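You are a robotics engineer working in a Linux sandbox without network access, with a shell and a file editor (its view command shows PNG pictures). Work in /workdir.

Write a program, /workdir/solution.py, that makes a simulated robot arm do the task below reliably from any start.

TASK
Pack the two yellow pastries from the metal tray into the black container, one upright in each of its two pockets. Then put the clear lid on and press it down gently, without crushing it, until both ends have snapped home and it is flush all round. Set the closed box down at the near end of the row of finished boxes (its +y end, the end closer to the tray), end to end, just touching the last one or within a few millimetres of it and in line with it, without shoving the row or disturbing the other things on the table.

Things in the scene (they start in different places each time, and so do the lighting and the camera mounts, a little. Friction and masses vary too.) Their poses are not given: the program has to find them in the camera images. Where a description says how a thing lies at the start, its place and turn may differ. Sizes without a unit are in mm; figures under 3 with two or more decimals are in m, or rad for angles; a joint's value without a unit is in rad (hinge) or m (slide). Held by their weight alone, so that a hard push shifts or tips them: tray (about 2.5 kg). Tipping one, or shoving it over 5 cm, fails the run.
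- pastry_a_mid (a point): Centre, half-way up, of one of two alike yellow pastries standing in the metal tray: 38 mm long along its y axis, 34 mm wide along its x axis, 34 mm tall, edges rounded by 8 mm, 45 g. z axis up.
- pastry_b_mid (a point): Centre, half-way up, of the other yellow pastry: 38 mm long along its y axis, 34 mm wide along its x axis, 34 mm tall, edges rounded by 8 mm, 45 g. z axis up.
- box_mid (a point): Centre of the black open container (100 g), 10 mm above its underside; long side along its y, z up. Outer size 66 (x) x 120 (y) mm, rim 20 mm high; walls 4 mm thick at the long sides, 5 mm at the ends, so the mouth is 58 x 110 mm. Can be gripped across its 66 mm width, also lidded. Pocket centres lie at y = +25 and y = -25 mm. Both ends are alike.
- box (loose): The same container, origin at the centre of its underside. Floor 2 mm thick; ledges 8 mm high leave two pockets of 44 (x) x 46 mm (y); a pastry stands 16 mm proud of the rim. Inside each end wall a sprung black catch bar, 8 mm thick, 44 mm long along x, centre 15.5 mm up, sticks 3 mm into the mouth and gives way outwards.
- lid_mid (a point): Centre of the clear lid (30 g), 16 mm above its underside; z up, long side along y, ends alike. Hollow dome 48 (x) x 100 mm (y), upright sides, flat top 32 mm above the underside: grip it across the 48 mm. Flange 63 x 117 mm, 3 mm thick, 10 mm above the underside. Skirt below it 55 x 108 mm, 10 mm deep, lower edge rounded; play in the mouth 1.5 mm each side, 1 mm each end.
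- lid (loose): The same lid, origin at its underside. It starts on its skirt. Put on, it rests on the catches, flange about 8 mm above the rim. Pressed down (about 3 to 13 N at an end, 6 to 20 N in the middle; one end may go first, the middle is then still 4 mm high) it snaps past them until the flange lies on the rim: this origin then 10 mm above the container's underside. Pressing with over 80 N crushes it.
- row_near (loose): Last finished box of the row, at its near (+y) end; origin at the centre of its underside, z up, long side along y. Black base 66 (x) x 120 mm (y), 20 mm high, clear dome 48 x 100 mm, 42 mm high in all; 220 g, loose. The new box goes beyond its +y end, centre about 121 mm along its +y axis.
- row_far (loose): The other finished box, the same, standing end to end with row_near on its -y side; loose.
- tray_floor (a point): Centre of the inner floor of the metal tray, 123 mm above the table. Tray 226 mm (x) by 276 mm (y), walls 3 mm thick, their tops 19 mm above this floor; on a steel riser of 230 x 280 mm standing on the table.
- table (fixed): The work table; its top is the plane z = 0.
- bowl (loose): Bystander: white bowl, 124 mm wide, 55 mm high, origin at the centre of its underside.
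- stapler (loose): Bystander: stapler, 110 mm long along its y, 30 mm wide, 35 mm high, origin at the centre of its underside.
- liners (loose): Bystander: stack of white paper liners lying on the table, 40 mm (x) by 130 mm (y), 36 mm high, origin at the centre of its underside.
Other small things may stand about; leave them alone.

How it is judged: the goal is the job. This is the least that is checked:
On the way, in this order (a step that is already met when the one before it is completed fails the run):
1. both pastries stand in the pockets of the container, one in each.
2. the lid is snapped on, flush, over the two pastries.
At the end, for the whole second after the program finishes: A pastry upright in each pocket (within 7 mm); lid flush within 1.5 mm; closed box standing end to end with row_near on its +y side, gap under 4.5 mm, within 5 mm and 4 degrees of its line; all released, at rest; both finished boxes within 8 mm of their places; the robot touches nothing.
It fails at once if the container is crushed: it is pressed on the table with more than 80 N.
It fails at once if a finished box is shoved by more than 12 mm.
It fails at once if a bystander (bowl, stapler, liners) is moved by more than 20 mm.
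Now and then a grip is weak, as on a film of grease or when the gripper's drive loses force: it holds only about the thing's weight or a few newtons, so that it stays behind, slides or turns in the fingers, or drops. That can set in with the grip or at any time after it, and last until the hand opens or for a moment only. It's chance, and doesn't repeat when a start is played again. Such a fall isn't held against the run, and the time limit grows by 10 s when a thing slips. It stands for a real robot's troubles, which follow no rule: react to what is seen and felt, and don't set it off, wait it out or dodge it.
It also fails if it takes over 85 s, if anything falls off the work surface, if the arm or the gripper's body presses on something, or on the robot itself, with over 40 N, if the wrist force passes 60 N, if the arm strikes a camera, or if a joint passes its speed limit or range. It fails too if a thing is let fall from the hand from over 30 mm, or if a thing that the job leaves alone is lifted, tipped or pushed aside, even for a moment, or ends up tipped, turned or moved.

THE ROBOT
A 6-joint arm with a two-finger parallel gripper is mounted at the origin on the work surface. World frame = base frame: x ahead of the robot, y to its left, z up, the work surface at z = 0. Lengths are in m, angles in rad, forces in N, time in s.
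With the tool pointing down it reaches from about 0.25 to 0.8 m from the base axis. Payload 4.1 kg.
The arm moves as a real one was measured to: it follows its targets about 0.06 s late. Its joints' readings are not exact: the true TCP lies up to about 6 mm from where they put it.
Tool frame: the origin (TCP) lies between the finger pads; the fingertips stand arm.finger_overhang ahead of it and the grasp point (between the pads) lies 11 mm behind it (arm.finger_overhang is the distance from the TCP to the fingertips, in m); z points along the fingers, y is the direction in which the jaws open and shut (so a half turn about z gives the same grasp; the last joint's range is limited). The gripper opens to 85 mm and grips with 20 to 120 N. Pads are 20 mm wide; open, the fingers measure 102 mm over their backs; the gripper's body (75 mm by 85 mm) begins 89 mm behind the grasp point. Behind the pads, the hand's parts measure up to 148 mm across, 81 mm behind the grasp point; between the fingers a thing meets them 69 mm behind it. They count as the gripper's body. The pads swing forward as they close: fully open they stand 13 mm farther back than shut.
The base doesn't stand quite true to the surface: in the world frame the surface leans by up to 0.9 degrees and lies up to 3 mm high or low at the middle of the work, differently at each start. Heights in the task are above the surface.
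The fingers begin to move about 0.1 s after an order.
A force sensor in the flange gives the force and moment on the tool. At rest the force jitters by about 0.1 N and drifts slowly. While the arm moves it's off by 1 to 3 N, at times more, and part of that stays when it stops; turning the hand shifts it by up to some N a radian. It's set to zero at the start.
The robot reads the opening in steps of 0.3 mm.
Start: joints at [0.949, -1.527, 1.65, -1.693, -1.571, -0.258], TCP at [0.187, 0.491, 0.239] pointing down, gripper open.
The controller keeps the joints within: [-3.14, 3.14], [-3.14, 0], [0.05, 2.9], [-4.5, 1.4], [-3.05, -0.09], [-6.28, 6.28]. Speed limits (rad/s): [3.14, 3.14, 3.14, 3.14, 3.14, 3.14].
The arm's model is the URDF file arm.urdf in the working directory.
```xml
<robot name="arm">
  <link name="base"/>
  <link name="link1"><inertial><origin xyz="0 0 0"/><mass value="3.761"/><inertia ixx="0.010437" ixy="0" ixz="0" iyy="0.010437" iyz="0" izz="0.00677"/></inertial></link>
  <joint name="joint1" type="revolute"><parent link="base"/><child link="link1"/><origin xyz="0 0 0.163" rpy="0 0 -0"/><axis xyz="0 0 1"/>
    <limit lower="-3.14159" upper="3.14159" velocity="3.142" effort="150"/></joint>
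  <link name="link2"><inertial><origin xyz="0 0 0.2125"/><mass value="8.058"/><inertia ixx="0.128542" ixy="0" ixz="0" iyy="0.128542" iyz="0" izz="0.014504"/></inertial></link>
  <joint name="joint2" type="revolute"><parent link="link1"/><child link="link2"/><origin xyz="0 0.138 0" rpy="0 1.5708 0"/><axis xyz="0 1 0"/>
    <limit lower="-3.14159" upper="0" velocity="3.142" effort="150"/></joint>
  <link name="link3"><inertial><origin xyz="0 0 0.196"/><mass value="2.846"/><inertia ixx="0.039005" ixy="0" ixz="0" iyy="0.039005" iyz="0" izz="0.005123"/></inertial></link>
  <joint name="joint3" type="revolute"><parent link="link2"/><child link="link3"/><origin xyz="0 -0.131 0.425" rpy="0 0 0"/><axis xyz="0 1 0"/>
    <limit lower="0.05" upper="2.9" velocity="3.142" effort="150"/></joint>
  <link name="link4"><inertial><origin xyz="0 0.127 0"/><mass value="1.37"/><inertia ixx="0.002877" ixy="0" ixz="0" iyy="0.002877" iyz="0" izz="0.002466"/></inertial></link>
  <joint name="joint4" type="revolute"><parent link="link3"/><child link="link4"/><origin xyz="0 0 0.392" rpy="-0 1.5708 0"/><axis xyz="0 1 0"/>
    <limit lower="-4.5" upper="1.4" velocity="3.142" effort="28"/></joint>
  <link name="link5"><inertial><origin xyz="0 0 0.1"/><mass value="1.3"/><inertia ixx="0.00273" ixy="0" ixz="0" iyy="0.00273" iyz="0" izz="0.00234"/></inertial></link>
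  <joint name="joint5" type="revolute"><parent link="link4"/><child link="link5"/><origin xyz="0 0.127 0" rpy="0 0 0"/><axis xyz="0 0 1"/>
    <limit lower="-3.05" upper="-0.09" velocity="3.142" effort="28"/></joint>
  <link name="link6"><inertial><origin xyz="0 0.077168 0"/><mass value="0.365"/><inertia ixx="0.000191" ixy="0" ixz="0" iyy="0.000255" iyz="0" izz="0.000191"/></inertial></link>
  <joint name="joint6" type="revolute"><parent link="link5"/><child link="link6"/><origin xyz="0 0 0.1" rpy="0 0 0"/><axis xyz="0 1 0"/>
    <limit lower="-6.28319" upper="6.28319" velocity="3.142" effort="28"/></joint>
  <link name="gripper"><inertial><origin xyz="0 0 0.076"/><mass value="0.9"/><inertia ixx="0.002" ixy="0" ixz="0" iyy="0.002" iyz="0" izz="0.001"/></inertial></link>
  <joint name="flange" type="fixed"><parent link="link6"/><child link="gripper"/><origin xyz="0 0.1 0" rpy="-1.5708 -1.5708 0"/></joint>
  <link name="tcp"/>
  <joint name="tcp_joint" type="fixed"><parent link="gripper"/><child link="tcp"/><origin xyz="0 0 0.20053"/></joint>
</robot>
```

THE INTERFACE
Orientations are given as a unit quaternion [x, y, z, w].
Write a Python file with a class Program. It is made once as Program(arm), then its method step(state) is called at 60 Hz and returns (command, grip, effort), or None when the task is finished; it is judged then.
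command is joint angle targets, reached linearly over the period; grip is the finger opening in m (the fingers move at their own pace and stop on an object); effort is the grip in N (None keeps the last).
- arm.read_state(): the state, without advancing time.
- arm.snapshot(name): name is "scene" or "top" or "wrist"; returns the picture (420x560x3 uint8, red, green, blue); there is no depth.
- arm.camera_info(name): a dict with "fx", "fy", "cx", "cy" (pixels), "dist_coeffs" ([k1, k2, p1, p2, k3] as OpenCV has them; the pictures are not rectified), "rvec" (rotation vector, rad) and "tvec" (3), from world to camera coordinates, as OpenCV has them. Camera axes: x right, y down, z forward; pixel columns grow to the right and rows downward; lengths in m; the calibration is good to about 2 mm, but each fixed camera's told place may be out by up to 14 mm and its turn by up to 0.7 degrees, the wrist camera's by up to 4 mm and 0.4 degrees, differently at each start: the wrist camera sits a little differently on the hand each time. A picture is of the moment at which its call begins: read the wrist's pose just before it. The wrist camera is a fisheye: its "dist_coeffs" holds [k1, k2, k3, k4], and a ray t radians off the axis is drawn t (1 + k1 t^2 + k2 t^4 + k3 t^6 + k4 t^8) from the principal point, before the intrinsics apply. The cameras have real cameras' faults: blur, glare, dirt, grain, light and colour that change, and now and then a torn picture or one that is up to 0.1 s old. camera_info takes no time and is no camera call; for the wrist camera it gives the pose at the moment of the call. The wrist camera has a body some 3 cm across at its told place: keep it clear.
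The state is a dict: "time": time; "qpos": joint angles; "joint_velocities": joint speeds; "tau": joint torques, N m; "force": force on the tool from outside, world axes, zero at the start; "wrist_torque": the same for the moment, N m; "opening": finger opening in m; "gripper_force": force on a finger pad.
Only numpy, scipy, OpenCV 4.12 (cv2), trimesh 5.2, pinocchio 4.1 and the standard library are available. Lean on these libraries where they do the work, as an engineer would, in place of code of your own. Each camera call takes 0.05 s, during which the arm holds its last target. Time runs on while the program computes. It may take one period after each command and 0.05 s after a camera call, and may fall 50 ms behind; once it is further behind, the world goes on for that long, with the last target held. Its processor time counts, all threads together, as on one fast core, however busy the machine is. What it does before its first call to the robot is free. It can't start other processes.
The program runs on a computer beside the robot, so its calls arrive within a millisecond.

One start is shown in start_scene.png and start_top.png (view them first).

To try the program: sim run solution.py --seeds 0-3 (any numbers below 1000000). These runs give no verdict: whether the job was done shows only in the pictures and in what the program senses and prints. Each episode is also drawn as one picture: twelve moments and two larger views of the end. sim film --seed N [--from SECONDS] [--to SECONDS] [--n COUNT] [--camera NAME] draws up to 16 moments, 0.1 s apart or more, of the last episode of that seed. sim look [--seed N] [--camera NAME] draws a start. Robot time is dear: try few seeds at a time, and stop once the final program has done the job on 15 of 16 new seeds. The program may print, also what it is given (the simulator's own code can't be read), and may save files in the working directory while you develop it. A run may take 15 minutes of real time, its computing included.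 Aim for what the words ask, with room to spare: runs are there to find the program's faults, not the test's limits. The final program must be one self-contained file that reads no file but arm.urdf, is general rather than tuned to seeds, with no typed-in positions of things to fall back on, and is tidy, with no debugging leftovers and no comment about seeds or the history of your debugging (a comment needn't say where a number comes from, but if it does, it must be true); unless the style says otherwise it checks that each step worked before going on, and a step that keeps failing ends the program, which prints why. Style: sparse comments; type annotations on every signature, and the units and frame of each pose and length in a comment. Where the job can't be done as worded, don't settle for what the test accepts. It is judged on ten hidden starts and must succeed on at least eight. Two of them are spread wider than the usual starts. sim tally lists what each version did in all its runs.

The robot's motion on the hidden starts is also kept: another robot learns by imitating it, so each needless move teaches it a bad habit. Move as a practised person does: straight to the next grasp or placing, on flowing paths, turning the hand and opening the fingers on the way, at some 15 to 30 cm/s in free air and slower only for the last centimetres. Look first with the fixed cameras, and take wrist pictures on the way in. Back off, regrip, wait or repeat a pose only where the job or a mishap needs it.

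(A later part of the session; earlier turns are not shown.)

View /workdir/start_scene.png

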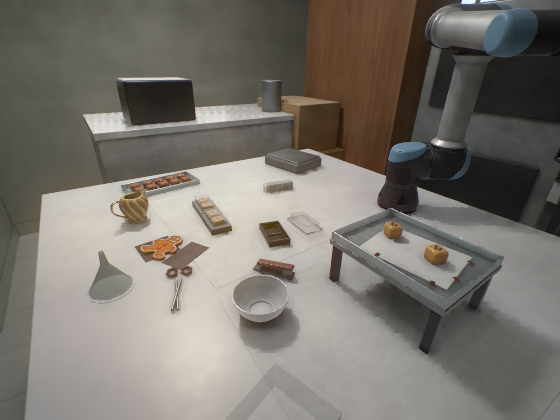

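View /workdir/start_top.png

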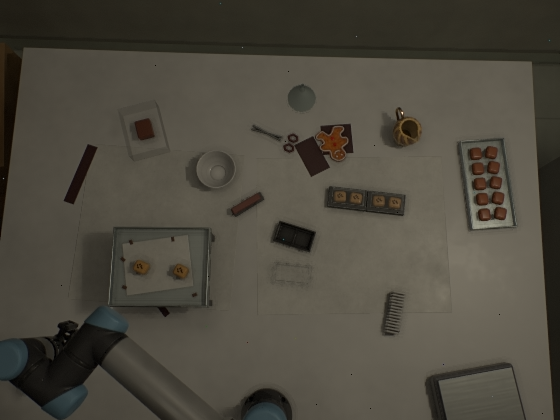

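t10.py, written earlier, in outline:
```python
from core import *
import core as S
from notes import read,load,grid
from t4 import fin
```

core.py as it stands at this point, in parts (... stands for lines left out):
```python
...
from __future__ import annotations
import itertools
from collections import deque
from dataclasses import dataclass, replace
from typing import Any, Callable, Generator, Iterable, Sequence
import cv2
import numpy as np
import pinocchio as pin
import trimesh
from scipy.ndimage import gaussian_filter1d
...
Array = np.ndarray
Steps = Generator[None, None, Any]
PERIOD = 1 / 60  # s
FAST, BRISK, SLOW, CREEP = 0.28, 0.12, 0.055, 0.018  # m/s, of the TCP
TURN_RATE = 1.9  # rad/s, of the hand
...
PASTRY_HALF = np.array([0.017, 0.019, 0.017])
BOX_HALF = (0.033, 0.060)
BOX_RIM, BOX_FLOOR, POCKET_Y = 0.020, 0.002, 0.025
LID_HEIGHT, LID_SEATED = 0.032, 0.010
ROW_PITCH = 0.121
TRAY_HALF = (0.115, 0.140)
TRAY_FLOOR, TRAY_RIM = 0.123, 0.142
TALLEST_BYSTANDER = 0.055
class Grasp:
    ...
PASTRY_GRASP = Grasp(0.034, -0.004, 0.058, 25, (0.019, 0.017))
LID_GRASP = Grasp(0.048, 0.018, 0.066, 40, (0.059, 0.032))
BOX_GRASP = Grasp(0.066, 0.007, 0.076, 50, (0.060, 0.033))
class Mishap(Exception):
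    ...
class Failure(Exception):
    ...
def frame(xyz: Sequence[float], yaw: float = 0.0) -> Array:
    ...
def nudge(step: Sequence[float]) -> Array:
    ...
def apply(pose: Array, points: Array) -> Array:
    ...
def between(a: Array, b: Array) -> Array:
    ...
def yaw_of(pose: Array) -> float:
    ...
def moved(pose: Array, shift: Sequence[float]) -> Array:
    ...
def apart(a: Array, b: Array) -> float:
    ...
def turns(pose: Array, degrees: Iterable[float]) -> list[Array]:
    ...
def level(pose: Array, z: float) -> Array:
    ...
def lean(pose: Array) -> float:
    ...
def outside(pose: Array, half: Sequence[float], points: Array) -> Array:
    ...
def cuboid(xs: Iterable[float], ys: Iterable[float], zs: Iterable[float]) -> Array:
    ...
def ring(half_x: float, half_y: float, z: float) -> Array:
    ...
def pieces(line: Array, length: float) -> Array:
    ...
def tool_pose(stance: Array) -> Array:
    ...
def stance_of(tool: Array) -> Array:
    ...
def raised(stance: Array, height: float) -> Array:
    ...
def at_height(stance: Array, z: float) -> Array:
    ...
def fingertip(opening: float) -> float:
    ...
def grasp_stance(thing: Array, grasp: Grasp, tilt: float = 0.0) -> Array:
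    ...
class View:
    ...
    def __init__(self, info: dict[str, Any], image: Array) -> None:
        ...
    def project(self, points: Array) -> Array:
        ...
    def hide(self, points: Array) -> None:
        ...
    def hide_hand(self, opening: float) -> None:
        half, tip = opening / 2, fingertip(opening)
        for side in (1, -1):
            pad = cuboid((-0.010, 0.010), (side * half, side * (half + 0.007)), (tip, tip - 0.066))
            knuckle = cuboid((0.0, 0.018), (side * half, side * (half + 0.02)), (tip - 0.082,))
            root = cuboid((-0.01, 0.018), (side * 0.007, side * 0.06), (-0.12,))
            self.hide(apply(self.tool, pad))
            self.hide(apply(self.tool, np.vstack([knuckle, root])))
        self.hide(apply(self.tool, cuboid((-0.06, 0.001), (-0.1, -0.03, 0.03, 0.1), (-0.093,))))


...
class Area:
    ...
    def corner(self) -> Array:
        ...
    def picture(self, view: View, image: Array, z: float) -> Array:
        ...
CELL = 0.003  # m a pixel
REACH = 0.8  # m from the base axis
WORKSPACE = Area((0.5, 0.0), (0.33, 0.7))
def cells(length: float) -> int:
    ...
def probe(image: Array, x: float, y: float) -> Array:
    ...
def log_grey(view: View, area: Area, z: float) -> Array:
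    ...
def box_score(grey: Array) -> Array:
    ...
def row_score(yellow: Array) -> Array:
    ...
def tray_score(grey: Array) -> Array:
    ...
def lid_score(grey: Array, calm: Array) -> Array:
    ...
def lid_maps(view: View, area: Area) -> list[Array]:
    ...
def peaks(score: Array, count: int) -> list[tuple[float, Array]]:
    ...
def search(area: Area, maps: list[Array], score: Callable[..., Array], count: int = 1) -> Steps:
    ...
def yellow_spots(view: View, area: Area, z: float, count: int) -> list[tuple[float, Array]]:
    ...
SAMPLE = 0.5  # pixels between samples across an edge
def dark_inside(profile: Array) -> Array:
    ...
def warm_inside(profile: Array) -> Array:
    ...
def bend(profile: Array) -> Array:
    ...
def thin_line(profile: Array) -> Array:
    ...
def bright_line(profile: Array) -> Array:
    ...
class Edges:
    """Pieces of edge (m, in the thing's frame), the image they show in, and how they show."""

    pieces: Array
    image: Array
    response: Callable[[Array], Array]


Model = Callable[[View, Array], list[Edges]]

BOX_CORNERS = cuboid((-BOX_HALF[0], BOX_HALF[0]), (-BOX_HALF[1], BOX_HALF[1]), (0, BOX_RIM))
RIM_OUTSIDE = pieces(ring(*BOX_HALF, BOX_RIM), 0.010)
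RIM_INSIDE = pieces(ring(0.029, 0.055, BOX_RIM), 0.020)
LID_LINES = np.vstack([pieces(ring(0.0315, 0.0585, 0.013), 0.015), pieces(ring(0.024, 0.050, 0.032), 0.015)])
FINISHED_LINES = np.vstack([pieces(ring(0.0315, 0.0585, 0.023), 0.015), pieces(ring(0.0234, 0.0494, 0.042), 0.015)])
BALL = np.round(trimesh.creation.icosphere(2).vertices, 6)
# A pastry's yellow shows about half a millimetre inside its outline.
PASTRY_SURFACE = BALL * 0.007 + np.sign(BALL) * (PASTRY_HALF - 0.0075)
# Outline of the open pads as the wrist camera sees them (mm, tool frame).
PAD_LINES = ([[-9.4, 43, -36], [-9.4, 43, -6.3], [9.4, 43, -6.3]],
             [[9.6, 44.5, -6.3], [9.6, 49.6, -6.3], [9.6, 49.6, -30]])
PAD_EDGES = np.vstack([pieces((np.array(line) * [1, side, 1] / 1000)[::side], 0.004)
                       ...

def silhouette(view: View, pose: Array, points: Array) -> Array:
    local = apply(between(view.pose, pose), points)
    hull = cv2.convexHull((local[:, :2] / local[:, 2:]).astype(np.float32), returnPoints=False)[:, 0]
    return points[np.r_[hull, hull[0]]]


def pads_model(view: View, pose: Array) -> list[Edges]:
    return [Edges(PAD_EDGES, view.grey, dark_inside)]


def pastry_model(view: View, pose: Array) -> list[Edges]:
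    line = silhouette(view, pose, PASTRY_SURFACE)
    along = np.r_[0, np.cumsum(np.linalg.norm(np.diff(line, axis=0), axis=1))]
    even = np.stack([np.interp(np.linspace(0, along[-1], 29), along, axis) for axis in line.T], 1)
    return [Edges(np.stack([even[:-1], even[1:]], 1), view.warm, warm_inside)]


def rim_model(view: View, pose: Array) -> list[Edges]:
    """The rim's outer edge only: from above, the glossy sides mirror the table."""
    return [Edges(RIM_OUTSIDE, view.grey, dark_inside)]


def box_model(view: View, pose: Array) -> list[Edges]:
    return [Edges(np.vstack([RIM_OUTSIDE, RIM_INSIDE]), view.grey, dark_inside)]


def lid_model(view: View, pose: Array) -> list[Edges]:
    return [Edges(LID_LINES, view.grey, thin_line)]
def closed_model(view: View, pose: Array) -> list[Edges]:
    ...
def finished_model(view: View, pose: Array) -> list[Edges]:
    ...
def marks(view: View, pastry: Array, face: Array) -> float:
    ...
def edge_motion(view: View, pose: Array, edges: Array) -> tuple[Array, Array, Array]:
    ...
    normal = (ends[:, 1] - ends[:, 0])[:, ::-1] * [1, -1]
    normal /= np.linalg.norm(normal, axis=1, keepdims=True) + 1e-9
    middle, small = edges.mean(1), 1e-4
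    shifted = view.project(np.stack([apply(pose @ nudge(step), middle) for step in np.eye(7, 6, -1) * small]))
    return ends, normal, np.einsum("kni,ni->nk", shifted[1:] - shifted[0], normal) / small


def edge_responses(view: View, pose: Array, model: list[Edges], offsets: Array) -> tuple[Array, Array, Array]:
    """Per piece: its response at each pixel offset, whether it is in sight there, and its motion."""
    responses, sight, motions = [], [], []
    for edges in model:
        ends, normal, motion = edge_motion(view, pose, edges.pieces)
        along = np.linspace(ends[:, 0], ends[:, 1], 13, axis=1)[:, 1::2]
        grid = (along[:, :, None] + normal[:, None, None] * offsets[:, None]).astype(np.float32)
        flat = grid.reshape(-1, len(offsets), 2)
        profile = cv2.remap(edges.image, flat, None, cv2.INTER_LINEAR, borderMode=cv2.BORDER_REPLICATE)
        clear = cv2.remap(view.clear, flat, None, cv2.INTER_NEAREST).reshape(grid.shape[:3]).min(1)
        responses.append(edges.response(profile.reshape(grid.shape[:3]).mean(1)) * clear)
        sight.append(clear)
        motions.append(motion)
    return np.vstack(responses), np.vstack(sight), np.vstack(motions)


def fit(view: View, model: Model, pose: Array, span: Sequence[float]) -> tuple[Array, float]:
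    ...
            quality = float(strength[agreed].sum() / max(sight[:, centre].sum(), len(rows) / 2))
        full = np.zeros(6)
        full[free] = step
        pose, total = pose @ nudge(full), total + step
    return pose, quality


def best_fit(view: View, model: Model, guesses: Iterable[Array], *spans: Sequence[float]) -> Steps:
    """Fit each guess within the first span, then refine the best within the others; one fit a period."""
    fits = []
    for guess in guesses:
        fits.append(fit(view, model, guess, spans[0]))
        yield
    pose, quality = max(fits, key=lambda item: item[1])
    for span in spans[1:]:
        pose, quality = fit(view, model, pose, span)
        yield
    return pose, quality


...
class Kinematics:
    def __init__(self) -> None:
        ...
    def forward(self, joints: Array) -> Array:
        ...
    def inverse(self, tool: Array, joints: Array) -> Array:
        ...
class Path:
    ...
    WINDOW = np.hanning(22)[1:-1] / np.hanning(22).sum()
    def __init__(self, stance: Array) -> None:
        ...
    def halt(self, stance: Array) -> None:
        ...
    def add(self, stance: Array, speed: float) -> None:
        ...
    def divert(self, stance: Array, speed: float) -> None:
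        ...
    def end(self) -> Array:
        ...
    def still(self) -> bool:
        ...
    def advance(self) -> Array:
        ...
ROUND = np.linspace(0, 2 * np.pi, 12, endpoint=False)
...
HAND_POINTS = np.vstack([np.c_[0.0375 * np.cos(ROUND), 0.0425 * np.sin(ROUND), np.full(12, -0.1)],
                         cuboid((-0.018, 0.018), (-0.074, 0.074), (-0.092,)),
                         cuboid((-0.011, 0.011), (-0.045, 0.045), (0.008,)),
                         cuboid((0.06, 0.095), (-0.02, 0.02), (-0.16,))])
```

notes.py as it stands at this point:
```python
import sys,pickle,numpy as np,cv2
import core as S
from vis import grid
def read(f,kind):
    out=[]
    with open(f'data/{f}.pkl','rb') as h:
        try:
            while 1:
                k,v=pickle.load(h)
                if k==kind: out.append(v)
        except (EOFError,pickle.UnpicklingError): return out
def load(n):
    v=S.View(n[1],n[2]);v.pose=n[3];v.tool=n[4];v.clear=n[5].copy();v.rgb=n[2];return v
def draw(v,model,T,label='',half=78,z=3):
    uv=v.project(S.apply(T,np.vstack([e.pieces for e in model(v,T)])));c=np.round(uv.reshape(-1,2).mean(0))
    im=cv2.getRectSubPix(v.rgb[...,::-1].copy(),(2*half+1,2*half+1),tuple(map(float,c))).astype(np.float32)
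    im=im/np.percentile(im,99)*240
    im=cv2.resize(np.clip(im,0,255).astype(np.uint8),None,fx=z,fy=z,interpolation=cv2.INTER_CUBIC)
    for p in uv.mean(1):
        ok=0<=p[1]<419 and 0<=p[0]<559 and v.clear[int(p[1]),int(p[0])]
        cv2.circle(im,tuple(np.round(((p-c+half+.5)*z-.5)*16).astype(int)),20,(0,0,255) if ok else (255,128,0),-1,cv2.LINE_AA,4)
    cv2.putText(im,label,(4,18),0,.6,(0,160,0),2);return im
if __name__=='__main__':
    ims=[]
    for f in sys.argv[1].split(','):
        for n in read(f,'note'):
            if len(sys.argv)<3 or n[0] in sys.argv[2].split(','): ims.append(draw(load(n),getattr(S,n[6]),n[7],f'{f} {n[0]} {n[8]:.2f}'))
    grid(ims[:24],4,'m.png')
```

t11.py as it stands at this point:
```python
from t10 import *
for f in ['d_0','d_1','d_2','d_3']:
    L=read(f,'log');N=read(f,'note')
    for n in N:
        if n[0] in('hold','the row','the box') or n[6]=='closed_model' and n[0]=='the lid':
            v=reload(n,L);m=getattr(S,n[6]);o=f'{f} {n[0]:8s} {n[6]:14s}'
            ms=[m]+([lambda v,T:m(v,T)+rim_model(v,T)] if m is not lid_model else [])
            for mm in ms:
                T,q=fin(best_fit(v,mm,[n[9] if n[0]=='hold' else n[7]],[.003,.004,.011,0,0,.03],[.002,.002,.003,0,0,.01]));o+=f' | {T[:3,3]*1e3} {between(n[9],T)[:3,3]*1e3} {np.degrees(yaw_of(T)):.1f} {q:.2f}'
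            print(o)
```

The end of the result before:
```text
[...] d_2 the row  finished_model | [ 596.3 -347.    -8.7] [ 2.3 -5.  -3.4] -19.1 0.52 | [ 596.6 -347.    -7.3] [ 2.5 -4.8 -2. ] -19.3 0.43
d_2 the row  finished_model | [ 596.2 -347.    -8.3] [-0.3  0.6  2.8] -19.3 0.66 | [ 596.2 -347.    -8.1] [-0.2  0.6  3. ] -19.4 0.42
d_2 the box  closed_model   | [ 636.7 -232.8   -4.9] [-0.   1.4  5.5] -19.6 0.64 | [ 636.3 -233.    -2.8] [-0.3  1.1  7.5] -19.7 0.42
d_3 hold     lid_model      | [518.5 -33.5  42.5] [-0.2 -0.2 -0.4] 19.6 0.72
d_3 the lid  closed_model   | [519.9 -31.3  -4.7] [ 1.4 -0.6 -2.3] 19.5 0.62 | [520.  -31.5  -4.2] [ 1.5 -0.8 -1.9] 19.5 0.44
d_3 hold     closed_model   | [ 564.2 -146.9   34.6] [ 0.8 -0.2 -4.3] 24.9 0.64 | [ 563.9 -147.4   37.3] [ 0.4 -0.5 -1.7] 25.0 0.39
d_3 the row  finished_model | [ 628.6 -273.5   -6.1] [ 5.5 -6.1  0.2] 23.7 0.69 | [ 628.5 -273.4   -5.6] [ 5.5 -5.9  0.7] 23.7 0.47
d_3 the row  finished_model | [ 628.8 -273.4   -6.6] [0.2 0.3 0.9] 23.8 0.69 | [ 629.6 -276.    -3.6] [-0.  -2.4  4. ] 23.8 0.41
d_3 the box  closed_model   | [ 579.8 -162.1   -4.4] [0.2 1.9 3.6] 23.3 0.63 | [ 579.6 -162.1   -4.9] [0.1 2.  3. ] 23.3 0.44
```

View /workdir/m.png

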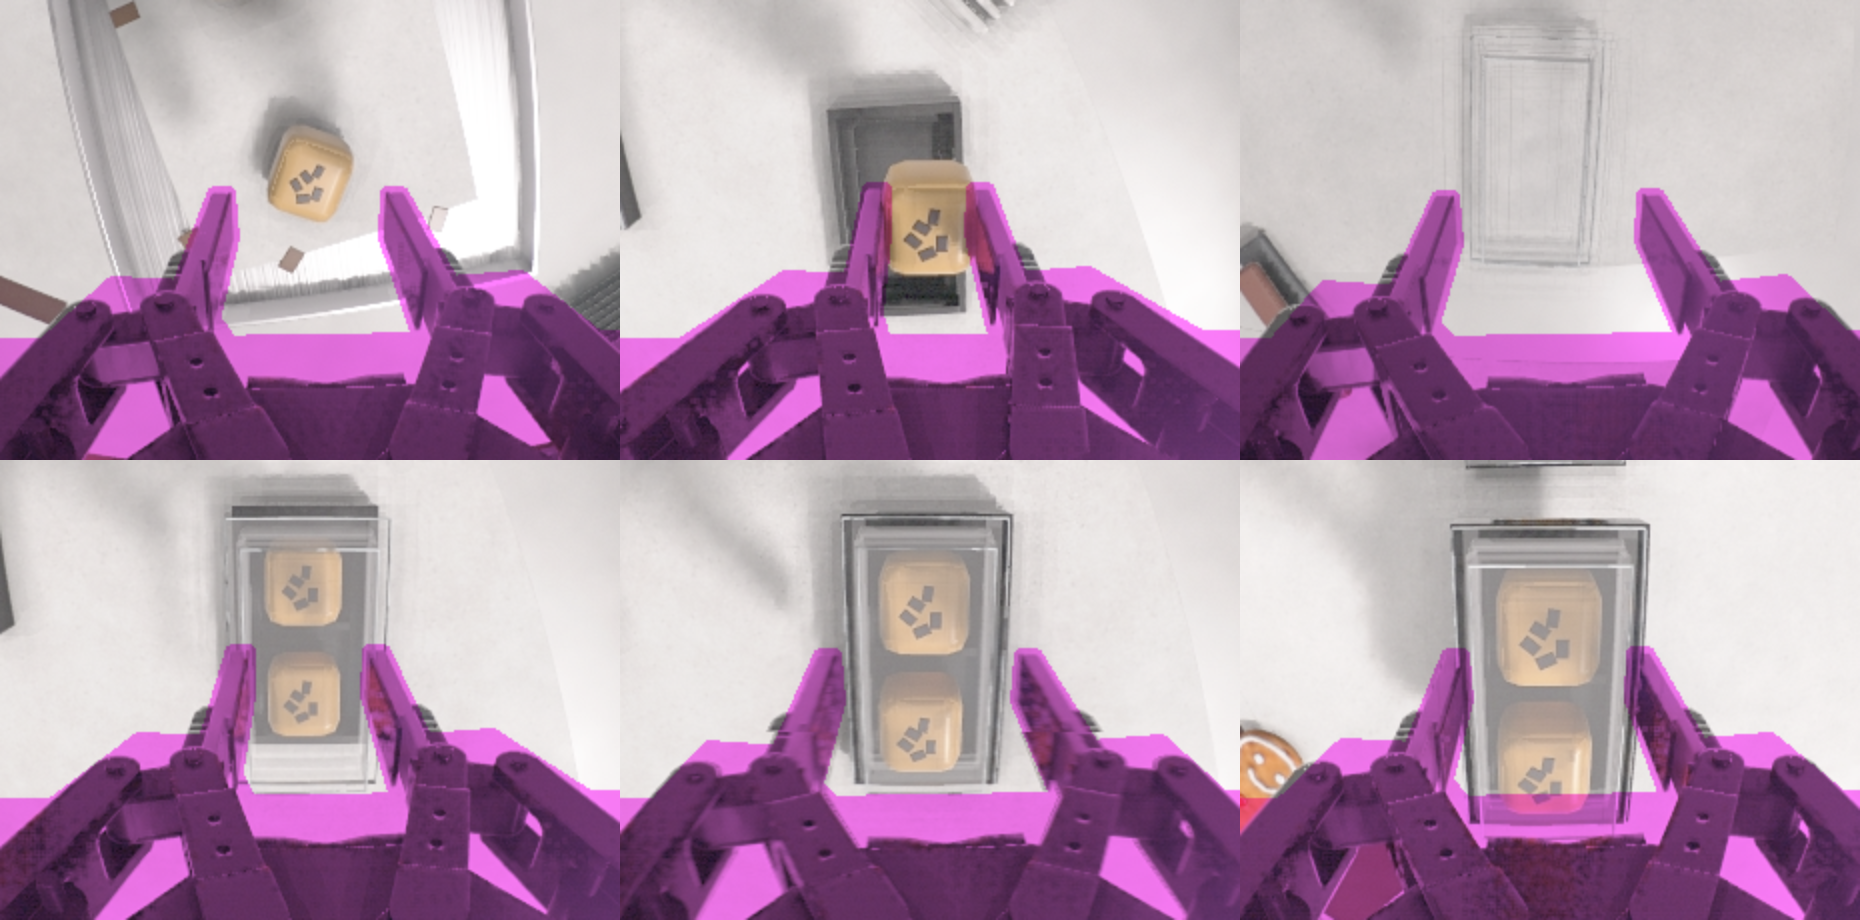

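```bash
cd /workdir; python3 - <<'E'
s=open('core.py').read()
s=s.replace("cuboid((-0.06, 0.001), (-0.1, -0.03, 0.03, 0.1), (-0.093,))","cuboid((-0.06, 0.001), (-0.03, 0.03), (-0.093,))")
s=s.replace("cuboid((-0.01, 0.018), (side * 0.007, side * 0.06), (-0.12,))","cuboid((-0.03, 0.018), (side * 0.007, side * 0.07), (-0.12,))")
a=s.index('def rim_model');b=s.index('def box_model')
s=s[:a]+s[b:]
s=s.replace('''    return [Edges(np.vstack([RIM_OUTSIDE, RIM_INSIDE]), view.grey, dark_inside)]''','''    """The rim's edges only: from above, the glossy sides mirror the table."""
    return [Edges(RIM_LINES, view.grey, dark_inside)]''')
s=s.replace('''RIM_OUTSIDE = pieces(ring(*BOX_HALF, BOX_RIM), 0.010)
RIM_INSIDE = pieces(ring(0.029, 0.055, BOX_RIM), 0.020)
''','''RIM_LINES = np.vstack([pieces(ring(*BOX_HALF, BOX_RIM), 0.010), pieces(ring(0.029, 0.055, BOX_RIM), 0.020)])
''')
a=s.index('def fit(');b=s.index('def best_fit')
s=s[:a]+'''def grid_step(response: Array, motion: Array, span: Array) -> Array:
    """The step within a span that lays the pieces on the strongest responses, by a coarse-to-fine beam search."""
    pixels, cell = np.abs(motion).max(0) * span, 0.6
    while np.prod(2 * np.ceil(pixels / cell - 0.5) + 1) > 4000:
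        cell *= 1.15
    counts = np.ceil(pixels / cell - 0.5).astype(int)
    spacing = span / (counts + 0.5)
    steps = (np.indices(2 * counts + 1).reshape(len(span), -1).T - counts) * spacing
    neighbours = np.indices([3] * len(span)).reshape(len(span), -1).T - 1
    rows, width = response.shape
    while True:
        widened = cv2.dilate(response, np.ones((1, 2 * int(cell / SAMPLE / 2 + 0.25) + 1)))
        index = np.clip((steps @ motion.T / SAMPLE + width / 2).astype(np.int32), 0, width - 1)
        score = widened.ravel()[index + np.arange(rows) * width].mean(1) - 0.02 * ((steps / span) ** 2).sum(1)
        if cell < 0.65:
            return steps[score.argmax()]
        cell, spacing = cell / 2, spacing / 2
        best = steps[np.argsort(-score)[:3000 // len(neighbours)]]
        steps = (best[:, None] + neighbours * spacing).reshape(-1, len(span))


def nearest_peaks(response: Array) -> tuple[Array, Array]:
    """Per piece: the offset (pixels) and strength of the peak next to it; strength 0 if there is none."""
    rows, centre = np.arange(len(response)), response.shape[1] // 2
    best = response[:, centre - 3:centre + 4].argmax(1) - 3
    left, top, right = (response[rows, centre + best + k] for k in (-1, 0, 1))
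    fraction = np.clip(0.5 * (left - right) / np.minimum(left - 2 * top + right, -1e-9), -1, 1)
    return SAMPLE * (best + fraction), top * ((top >= left) & (top >= right))


def fit(view: View, model: Model, pose: Array, span: Sequence[float]) -> tuple[Array, float]:
    """Best pose within a span (m along, rad about the thing's x, y, z), and how well it shows (0 to 1)."""
    axes = np.eye(6)[np.array(span) > 0]
    limits = axes @ span
    motion = edge_motion(view, pose, model(view, pose).pieces)[2] @ axes.T
    reach = min(int(np.linalg.norm(np.abs(motion).max(0) * limits)), 60) + 4
    response, _, motion = edge_responses(view, pose, model(view, pose), reach)
    total = grid_step(response, motion @ axes.T, limits)
    pose, prior, quality = pose @ nudge(total @ axes), (1.5 / limits) ** 2, 0.0
    for _ in range(2):
        response, sight, motion = edge_responses(view, pose, model(view, pose), 6)
        offset, strength = nearest_peaks(response)
        motion, step = motion @ axes.T, np.zeros(len(axes))
        for _ in range(4):
            weighted = motion.T * strength / (0.3 ** 2 + (offset - motion @ step) ** 2)
            step = np.linalg.solve(weighted @ motion + np.diag(prior), weighted @ offset - prior * total)
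        agreed = np.abs(offset - motion @ step) < 0.8
        quality = float(strength[agreed].sum() / max(sight.sum(), len(sight) / 2))
        pose, total = pose @ nudge(step @ axes), total + step
    return pose, quality


'''+s[b:]
a=s.index('def edge_responses');b=s.index('def grid_step')
s=s[:a]+'''def edge_responses(view: View, pose: Array, edges: Edges, reach: int) -> tuple[Array, Array, Array]:
    """Per piece: its response out to `reach` pixels on each side, whether it is in sight, and its motion."""
    ends, normal, motion = edge_motion(view, pose, edges.pieces)
    offsets = np.arange(-reach, reach + SAMPLE / 2, SAMPLE)
    along = np.linspace(ends[:, 0], ends[:, 1], 13, axis=1)[:, 1::2]
    grid = (along[:, :, None] + normal[:, None, None] * offsets[:, None]).astype(np.float32)
    flat = grid.reshape(-1, len(offsets), 2)
    profile = cv2.remap(edges.image, flat, None, cv2.INTER_LINEAR, borderMode=cv2.BORDER_REPLICATE)
    clear = cv2.remap(view.clear, flat, None, cv2.INTER_NEAREST).reshape(grid.shape[:3]).min(1)
    return edges.response(profile.reshape(grid.shape[:3]).mean(1)) * clear, clear[:, len(offsets) // 2], motion


'''+s[b:]
import re
s=s.replace('-> list[Edges]:','-> Edges:').replace('Model = Callable[[View, Array], list[Edges]]','Model = Callable[[View, Array], Edges]')
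s=re.sub(r'return \[(Edges\(.*\))\]\n',r'return \1\n',s)
open('core.py','w').write(s)
s=open('notes.py').read()
s=s.replace("np.vstack([e.pieces for e in model(v,T)])","model(v,T).pieces");open('notes.py','w').write(s)
E
cat > t11.py <<'E'
from t10 import *
import time
for f in ['d_0','d_1','d_2','d_3']:
    L=read(f,'log');N=read(f,'note')
    for n in N:
        if n[0] in('hold','the row','the box','the lid','the container'):
            v=reload(n,L) if n[0]!='the container' else load(n);m=getattr(S,n[6]);o=f'{f} {n[0]:14s} {n[6]:14s}'
            sp={'hold':[[.002,.004,.011,0,0,.015]],'the row':[[0.018, 0.018, 0, 0, 0, 0.1], [0.004, 0.004, 0.012, 0, 0, 0.03]],'the container':[[.022,.022,0,0,0,.17],[.004,.004,.012,0,0,.03]],'the box':[[0.005, 0.005, 0.006, 0, 0, 0.05]],'the lid':[[0.014, 0.014, 0, 0, 0, 0.1], [0.003, 0.003, 0.007, 0, 0, 0.03]] if m is lid_model else [[0.003, 0.003, 0.008, 0, 0, 0.03], [0.002, 0.002, 0.003, 0.06, 0, 0.01]]}[n[0]]
            t=time.time();T,q=fin(best_fit(v,m,[n[9]],*sp));o+=f' | {T[:3,3]*1e3} {between(n[9],T)[:3,3]*1e3} {np.degrees(yaw_of(T)):.1f} lean {np.degrees(lean(T)):.1f} {q:.2f} {(time.time()-t)*1e3:.0f}ms'
            print(o)
E
python3 t11.py
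```

```text
d_0 the container  box_model      | [ 419.5 -229.6   -0.9] [12.2  5.1 -0.9] -22.2 lean 0.0 0.56 17ms
d_0 the container  box_model      | [ 419.5 -229.4   -2.1] [-0.1 -0.5 -0.3] -22.3 lean 0.0 0.50 17ms
d_0 the container  box_model      | [ 419.  -229.5   -2.9] [-0.7 -4.2 -0.8] -21.8 lean 0.0 0.56 16ms
d_0 the container  box_model      | [ 419.  -229.3   -2.1] [-0.1 -6.1  0.2] -22.0 lean 0.0 0.52 18ms
d_0 the container  box_model      | [ 419.4 -229.2   -1.5] [0.2 0.3 0.6] -21.8 lean 0.0 0.57 16ms
d_0 the lid        lid_model      | [476.  -19.5  -1.7] [ 5.5 -4.4  0.3] -2.1 lean 0.0 0.46 14ms
d_0 hold           lid_model      | [ 419.1 -228.5   38.2] [-0.2  0.6 -9.4] -22.1 lean 0.0 0.52 7ms
d_0 the lid        closed_model   | [ 418.3 -230.4   -2.4] [-0.4 -2.3 -4.4] -22.0 lean 0.3 0.60 13ms
d_0 hold           closed_model   | [ 629.3 -225.3   41.8] [ 0.5  0.1 -0.9] -19.9 lean 0.0 0.70 8ms
d_0 the row        finished_model | [ 583.  -355.3   -3.8] [ 1.3 -1.8 -1.8] -18.7 lean 0.0 0.64 15ms
d_0 the row        finished_model | [ 583.  -355.4   -3.8] [-0.1  0.4  2.1] -18.7 lean 0.0 0.68 14ms
d_0 the box        closed_model   | [ 622.4 -240.6   -3.6] [0.6 1.7 2.8] -18.8 lean 0.0 0.67 8ms
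d_1 the container  box_model      | [482.  131.7  -2.3] [-0.3 -1.2 -2.3] -0.1 lean 0.0 0.52 16ms
d_1 the container  box_model      | [482.  131.8  -2.2] [-0.  -2.3  1. ] -0.1 lean 0.0 0.52 15ms
d_1 the container  box_model      | [481.9 131.5  -1.7] [-0.2 -3.2  1.4] -0.0 lean 0.0 0.52 15ms
d_1 the container  box_model      | [482.  131.8  -2.9] [-0.5 -3.8  0.3] -0.1 lean 0.0 0.51 16ms
d_1 the container  box_model      | [482.2 131.6  -2. ] [-0.3 -4.   1.2] -0.2 lean 0.0 0.55 15ms
d_1 the container  box_model      | [482.  131.4  -2.4] [-0.2 -0.6  0.7] -0.2 lean 0.0 0.53 16ms
d_1 the container  box_model      | [482.  131.3  -2.5] [-0.   0.   0.5] -0.4 lean 0.0 0.51 19ms
d_1 the lid        lid_model      | [507.5 -59.5  -2.3] [ 1.  -0.6  0.4] 5.1 lean 0.0 0.52 14ms
d_1 hold           lid_model      | [482.1 131.3  45.3] [-0.  -0.  -1.2] -0.3 lean 0.0 0.61 7ms
d_1 the lid        closed_model   | [483.3 133.1  -0. ] [ 1.1 -0.2 -1.3] -0.3 lean 0.1 0.54 13ms
d_1 hold           closed_model   | [ 485.6 -245.    33.4] [-1.  -2.6 -8.9] 10.0 lean 0.0 0.34 8ms
d_1 the row        finished_model | [ 515.9 -388.    -4.6] [  3.8 -12.6  -1.9] 7.3 lean 0.0 0.52 15ms
d_1 the row        finished_model | [ 516.3 -388.8   -4.1] [ 0.2 -0.9  1.5] 7.4 lean 0.0 0.67 13ms
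d_1 the box        closed_model   | [ 502.5 -266.6    0. ] [2.  3.4 6. ] 7.6 lean 0.0 0.52 7ms
d_2 the container  box_model      | [ 576.  -119.1   -4.5] [ 2.4 -1.9 -4.5] 18.4 lean 0.0 0.51 15ms
d_2 the container  box_model      | [ 575.8 -119.    -5.5] [-0.1 -3.1 -0.6] 18.6 lean 0.0 0.40 16ms
d_2 the container  box_model      | [ 575.8 -118.9   -6.3] [ 0.1 -3.5 -1.2] 18.4 lean 0.0 0.45 15ms
d_2 the container  box_model      | [ 575.8 -118.9   -5.3] [-0.  0. -0.] 18.4 lean 0.0 0.45 17ms
d_2 the lid        lid_model      | [529.3 128.1  -5.8] [ 1.5  0.5 -0.6] -5.3 lean 0.0 0.55 13ms
d_2 hold           lid_model      | [ 575.8 -118.8   44.7] [0.1 0.2 1. ] 18.2 lean 0.0 0.62 6ms
d_2 the lid        closed_model   | [ 576.7 -117.2   -3.2] [ 1.2 -0.3 -2. ] 18.9 lean 1.1 0.57 13ms
d_2 hold           closed_model   | [ 643.2 -213.8   36.5] [ 0.9  0.2 -2.9] -19.8 lean 0.0 0.67 7ms
d_2 the row        finished_model | [ 596.4 -347.    -8.6] [ 2.3 -5.  -3.3] -19.1 lean 0.0 0.52 14ms
d_2 the row        finished_model | [ 596.2 -347.    -8.1] [-0.3  0.6  3. ] -19.3 lean 0.0 0.63 13ms
d_2 the box        closed_model   | [ 636.7 -232.8   -5. ] [-0.   1.4  5.3] -19.6 lean 0.0 0.64 7ms
d_3 the container  box_model      | [519.  -33.9  -5.5] [-6.1 -4.6 -5.5] 19.9 lean 0.0 0.57 16ms
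d_3 the container  box_model      | [518.6 -32.9  -6.7] [ 0.1 -1.9 -0.4] 19.6 lean 0.0 0.49 16ms
d_3 the container  box_model      | [518.9 -33.4  -6.8] [-4.2 -5.7  3.3] 19.5 lean 0.0 0.58 15ms
d_3 the container  box_model      | [518.7 -33.3  -6. ] [-0.   0.2  0.3] 19.6 lean 0.0 0.53 18ms
d_3 the lid        lid_model      | [ 517.7 -196.2   -7.1] [ 3.9 -0.2 -0.7] -5.9 lean 0.0 0.46 14ms
d_3 hold           lid_model      | [518.6 -33.4  42.5] [-0.2 -0.1 -0.4] 19.6 lean 0.0 0.72 6ms
d_3 the lid        closed_model   | [519.8 -31.2  -4.7] [ 1.5 -0.4 -2.3] 19.5 lean 0.3 0.62 13ms
d_3 hold           closed_model   | [ 565.1 -148.8   33.9] [ 0.9 -2.2 -5. ] 25.0 lean 0.0 0.62 7ms
d_3 the row        finished_model | [ 628.6 -273.5   -6.1] [ 5.5 -6.1  0.2] 23.7 lean 0.0 0.70 15ms
d_3 the row        finished_model | [ 628.8 -273.4   -6.5] [0.2 0.3 1. ] 23.8 lean 0.0 0.68 13ms
d_3 the box        closed_model   | [ 579.7 -162.1   -4.5] [0.1 2.  3.5] 23.2 lean 0.0 0.63 7ms
```

```bash
cd /workdir; cat > t12.py <<'E'
from t10 import *
ims=[]
for f,name,mod in [('d_0','the lid','closed_model'),('d_3','hold','closed_model'),('d_1','hold','closed_model'),('d_0','hold','lid_model'),('d_1','the box','closed_model'),('d_1','the lid','lid_model')]:
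    L=read(f,'log');n=[n for n in read(f,'note') if n[0]==name and n[6]==mod][0];v=reload(n,L);m=getattr(S,mod)
    T,q=fin(best_fit(v,m,[n[9]],[.003,.004,.011,0,0,.03] if name!='hold' else [.002,.004,.011,0,0,.015])) if ims or 0 else fin(best_fit(v,m,[n[9]],[0.003, 0.003, 0.008, 0, 0, 0.03]))
    if len(ims)==5:T=n[7]
    c=np.round(v.project(apply(T,np.array([[0,-.008,.03]])))[0]);z=5
    im=cv2.getRectSubPix(v.rgb[...,::-1].copy(),(121,181),tuple(map(float,c)));im=(255*(im/im.max())).astype(np.uint8);im=cv2.resize(im,None,fx=z,fy=z,interpolation=cv2.INTER_CUBIC)
    for P,col in((T,(0,0,255)),(n[7],(255,0,0))):
        for p in v.project(apply(P,m(v,P).pieces.mean(1))): cv2.circle(im,tuple(np.round((p-c+[60.5,90.5])*z-.5).astype(int)),2,col,-1)
    ims.append(im)
grid(ims,3,'m.png')
E
python3 t12.py
```

View /workdir/m.png

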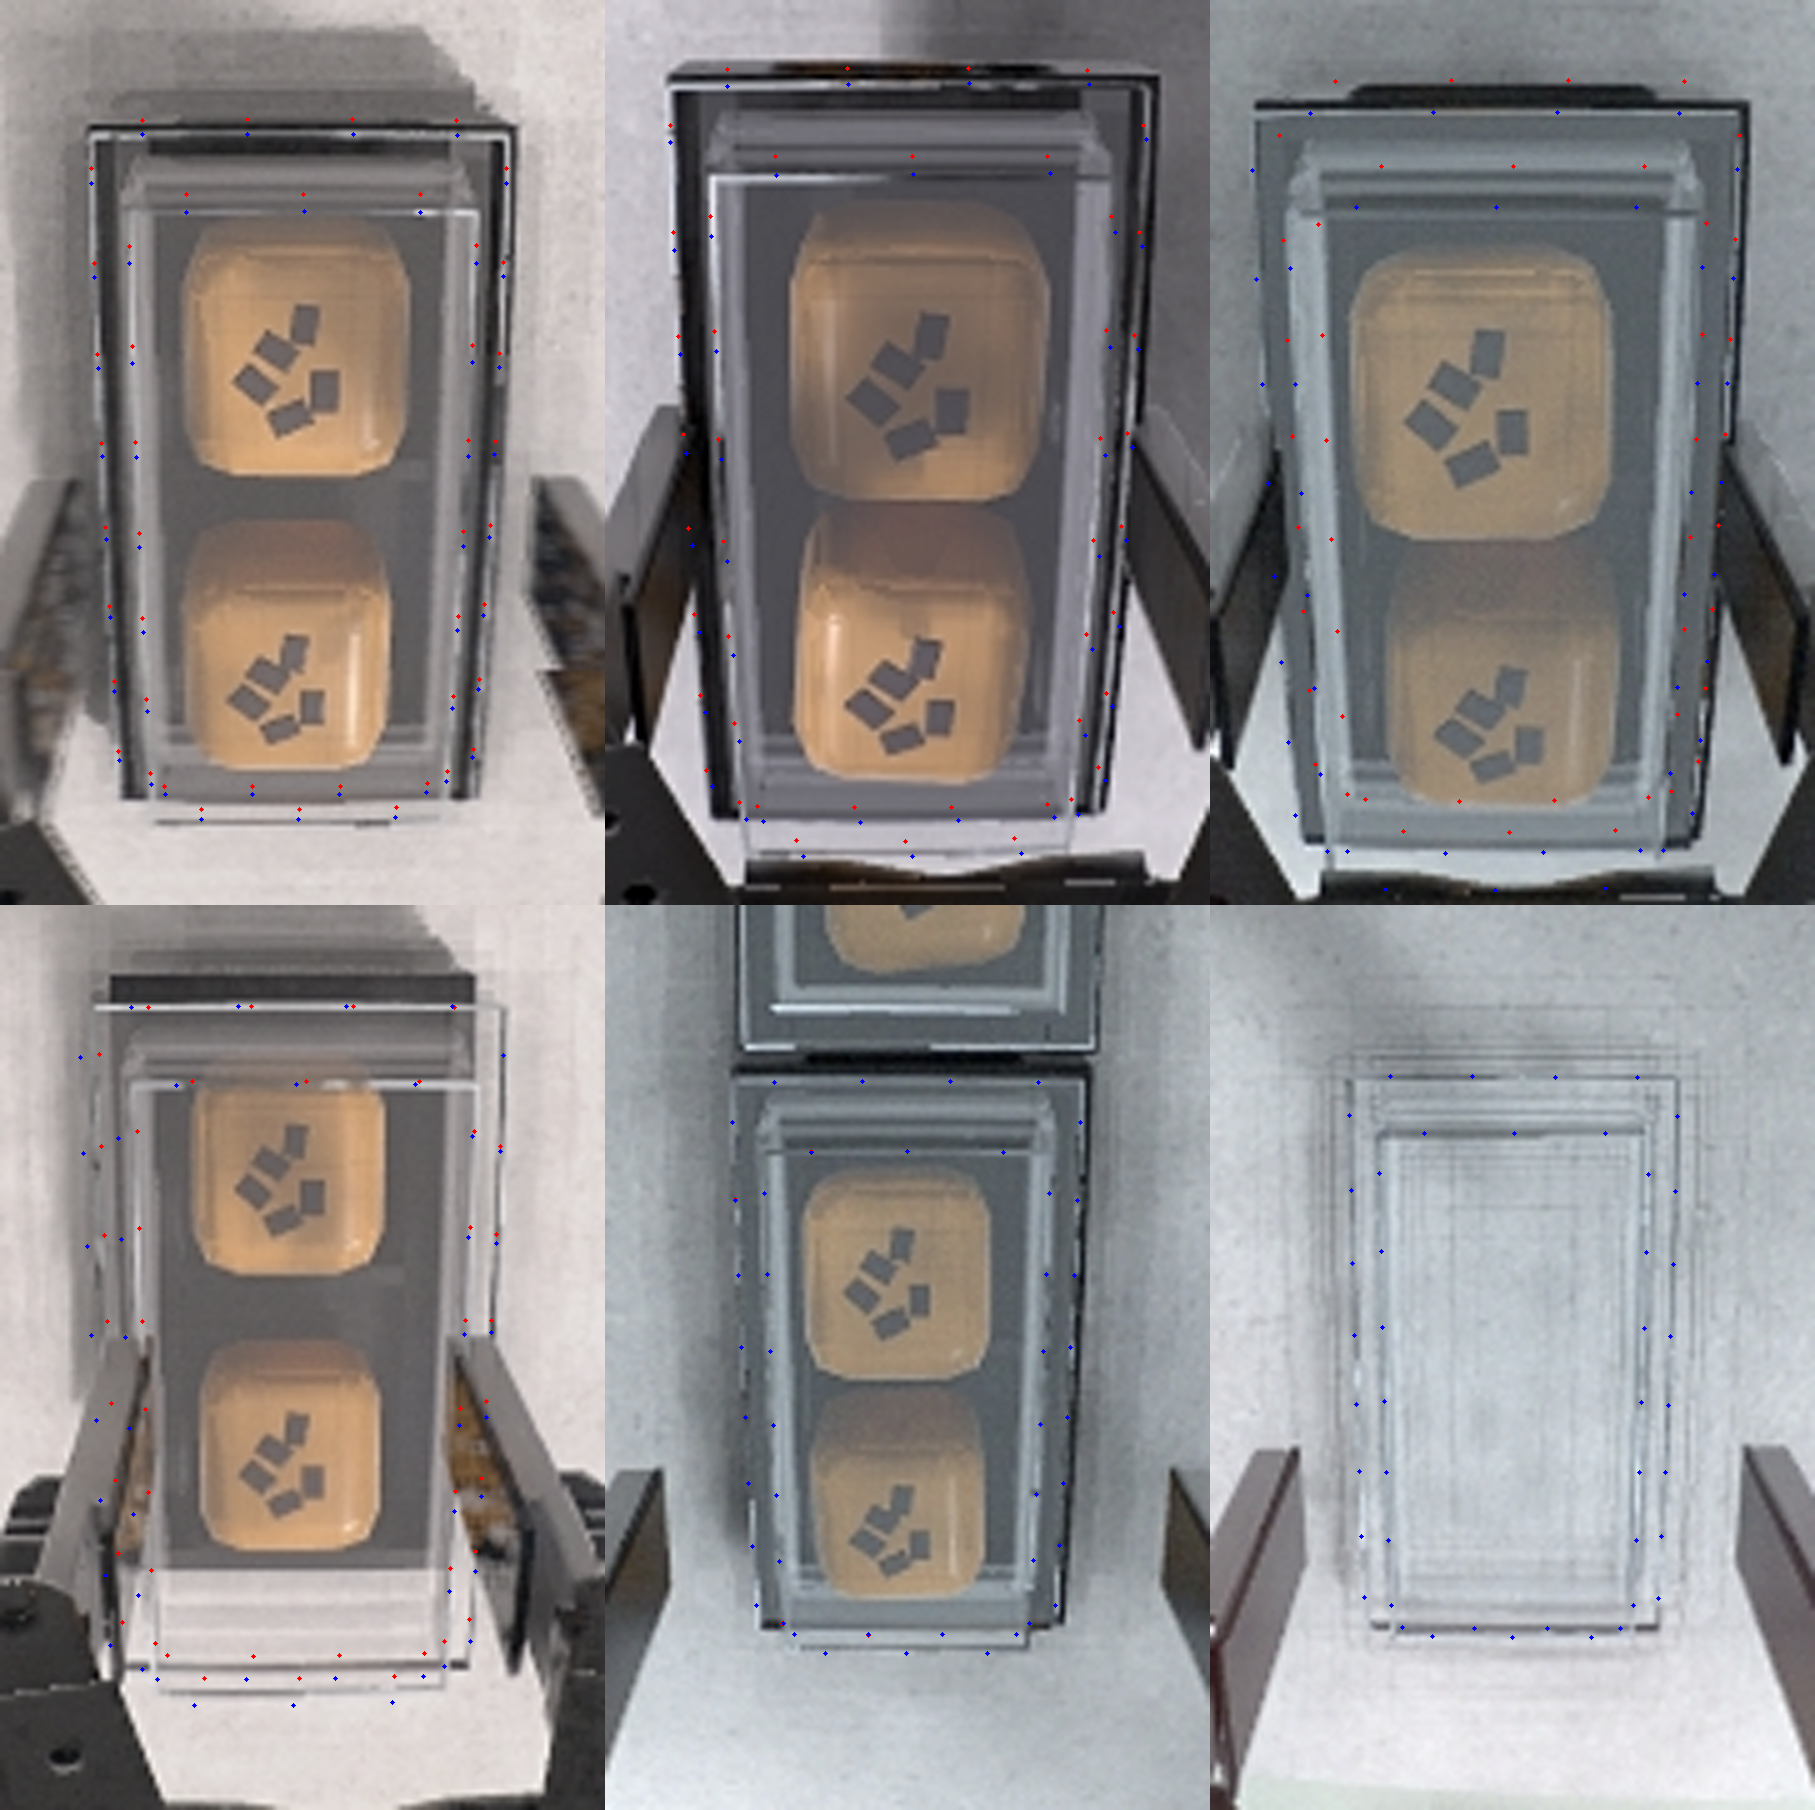

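```bash
cd /workdir; cat > t13.py <<'E'
from t10 import *
def ridge(profile,k=3):
    p=gaussian_filter1d(profile,.4/SAMPLE);return np.minimum(p-np.roll(p,k,1),p-np.roll(p,-k,1))/(gaussian_filter1d(profile,1.5/SAMPLE)+.15)
def sat(x,c): x=np.maximum(x,0);return x/(x+c)
def mk(kind,lines):
    rim=pieces(ring(.0324,.0594,.02),.012);n=len(lines)
    if kind=='old': return lambda v,T:Edges(lines,v.grey,bright_line)
    if kind=='ridge': return lambda v,T:Edges(lines,v.grey,lambda p:sat(ridge(p),.06))
    if kind=='old+dark': return lambda v,T:Edges(np.vstack([lines,rim]),v.grey,lambda p:np.vstack([bright_line(p[:n]),sat(bend(p[n:]),.2)]))
    if kind=='ridge+dark': return lambda v,T:Edges(np.vstack([lines,rim]),v.grey,lambda p:np.vstack([sat(ridge(p[:n]),.06),sat(bend(p[n:]),.2)]))
TR={'d_0':[419.1,-229.3,-2,-22],'d_1':[482.1,131.4,-2.3,-.1],'d_2':[575.8,-118.9,-5.4,18.4],'d_3':[518.8,-33.4,-6,19.6]}
if __name__=='__main__':
 for f in TR:
    L=read(f,'log');N=read(f,'note')
    for n in N:
        if n[6] in('closed_model','finished_model') and n[0]!='swung':
            v=reload(n,L);o=f'{f} {n[0]:8s}';ref=frame(np.array(TR[f][:3])/1e3,np.radians(TR[f][3])) if n[0]=='the lid' else n[7] if n[0]!='hold' else n[9]
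            for k in ('old','ridge','old+dark','ridge+dark'):
                m=mk(k,LID_LINES+[0,0,.01] if n[6][0]=='c' else FINISHED_LINES)
                T,q=fin(best_fit(v,m,[ref],[.004,.004,.009,0,0,.03]));o+=f' | {str(between(ref,T)[:3,3]*1e3):17s} {np.degrees(yaw_of(between(ref,T))):4.1f} {q:.2f}'
            print(o)
E
python3 t13.py
```

```text
d_0 the lid  | [-0.3 -1.2 -0.5]  -0.1 0.61 | [-0.4  1.4 -3.1]  -0.0 0.42 | [-0.6  0.8  2.5]  -0.1 0.47 | [-0.6  0.8  3. ]   0.0 0.35
d_0 hold     | [ 0.5  0.1 -0.9]   0.1 0.70 | [ 0.4  0.2 -2.3]  -0.1 0.47 | [ 0.5 -0.2  1.5]  -0.3 0.58 | [ 0.3 -0.2  1.7]   0.1 0.44
d_0 the row  | [-0.1  0.5  2.1]   0.1 0.64 | [-0.1  0.5  0.7]   0.0 0.53 | [0.1 0.6 3.7]      0.0 0.59 | [0.  0.7 2.8]      0.1 0.49
d_0 the row  | [-0.1  0.3  2.5]  -0.0 0.72 | [-0.1  0.3  1.7]  -0.0 0.55 | [0.1 0.4 3.3]      0.0 0.56 | [0.  0.4 2.3]     -0.0 0.47
d_0 the box  | [-0.   0.  -0.7]  -0.0 0.72 | [-0.1  0.2 -1.7]  -0.1 0.57 | [-0.1 -0.3  3.2]  -0.1 0.66 | [-0.4 -0.3  3.2]   0.2 0.42
d_1 the lid  | [1.2 1.6 2.4]     -0.2 0.60 | [1.1 1.6 1.6]     -0.1 0.44 | [1.1 1.2 2.8]     -0.2 0.41 | [1.  1.3 2.1]     -0.2 0.34
d_1 hold     | [-1.9 -1.3 -2.1]   0.1 0.41 | [-2.2  0.2  3.6]  -0.0 0.26 | [-1.3  1.6 -7.8]  -0.0 0.35 | [0.3 0.6 1. ]     -0.1 0.35
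d_1 the row  | [-0.1 -0.   1. ]  -0.0 0.49 | [-0.1  1.2 -0.4]   0.0 0.30 | [0.  0.3 3. ]     -0.1 0.50 | [0.1 0.3 1.2]      0.0 0.30
d_1 the row  | [-0.1  0.4  1.8]   0.0 0.67 | [-0.3  0.6 -1. ]   0.0 0.48 | [-0.1  0.4  2.4]   0.0 0.58 | [-0.  -0.1  4.6]   0.1 0.40
d_1 the box  | [ 0.  -0.   0.1]   0.0 0.52 | [ 0.2 -0.   1.3]  -0.0 0.24 | [-0.4 -0.4  0.8]  -0.2 0.44 | [-1.4  0.7 -2.6]  -0.1 0.31
d_2 the lid  | [1.5 0.8 2.7]      0.6 0.54 | [ 0.9  1.5 -2.6]   0.4 0.37 | [1.4 0.7 2.9]      0.5 0.46 | [ 0.6  1.5 -3.2]   0.3 0.34
d_2 hold     | [ 0.9  0.2 -2.8]   0.2 0.67 | [ 1.   0.5 -3.4]   0.1 0.48 | [ 0.9  0.3 -2.4]   0.2 0.46 | [ 0.6 -0.2  1. ]   0.2 0.44
d_2 the row  | [-0.1  0.7  2.4]   0.3 0.52 | [-0.2  0.8  1. ]   0.1 0.41 | [0.1 0.7 4. ]      0.0 0.50 | [0.  0.8 3.8]     -0.1 0.40
d_2 the row  | [-0.1  0.2  2.3]   0.2 0.63 | [-0.   0.2 -0.2]  -0.1 0.50 | [0.1 0.3 3. ]      0.2 0.51 | [0.1 0.  3.8]     -0.0 0.43
d_2 the box  | [ 0.  -0.   0.1]  -0.0 0.63 | [ 0.   0.1 -0.7]   0.1 0.50 | [-0.1 -0.3  2.3]  -0.0 0.57 | [-0.1 -0.2  2. ]   0.0 0.45
d_3 the lid  | [1.7 1.6 1.4]     -0.1 0.61 | [ 1.1  1.9 -2.6]  -0.0 0.45 | [1.7 1.5 1.5]     -0.1 0.47 | [ 0.8  2.  -3.9]  -0.0 0.39
d_3 hold     | [ 0.8 -2.2 -5.2]  -0.0 0.62 | [ 0.6  0.  -5.5]  -0.1 0.44 | [ 0.7 -0.2 -3.2]   0.0 0.55 | [ 0.2 -0.2 -3.2]   0.0 0.40
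d_3 the row  | [0.  0.3 1.4]     -0.2 0.69 | [0.  0.2 0.9]     -0.2 0.65 | [-0.1  0.4  3. ]  -0.1 0.57 | [-0.2  0.4  2.2]  -0.1 0.51
d_3 the row  | [0.2 0.3 1.7]      0.1 0.72 | [0.1 0.1 0.2]     -0.0 0.67 | [0.  0.5 3.3]      0.0 0.56 | [-0.   0.2  2.8]   0.1 0.50
d_3 the box  | [ 0.  -0.   0.1]   0.0 0.63 | [-0.7  0.3 -5.1]   0.0 0.50 | [-0.2 -0.4  0.6]  -0.3 0.53 | [-1.  -0.2 -1.5]   0.1 0.31
```

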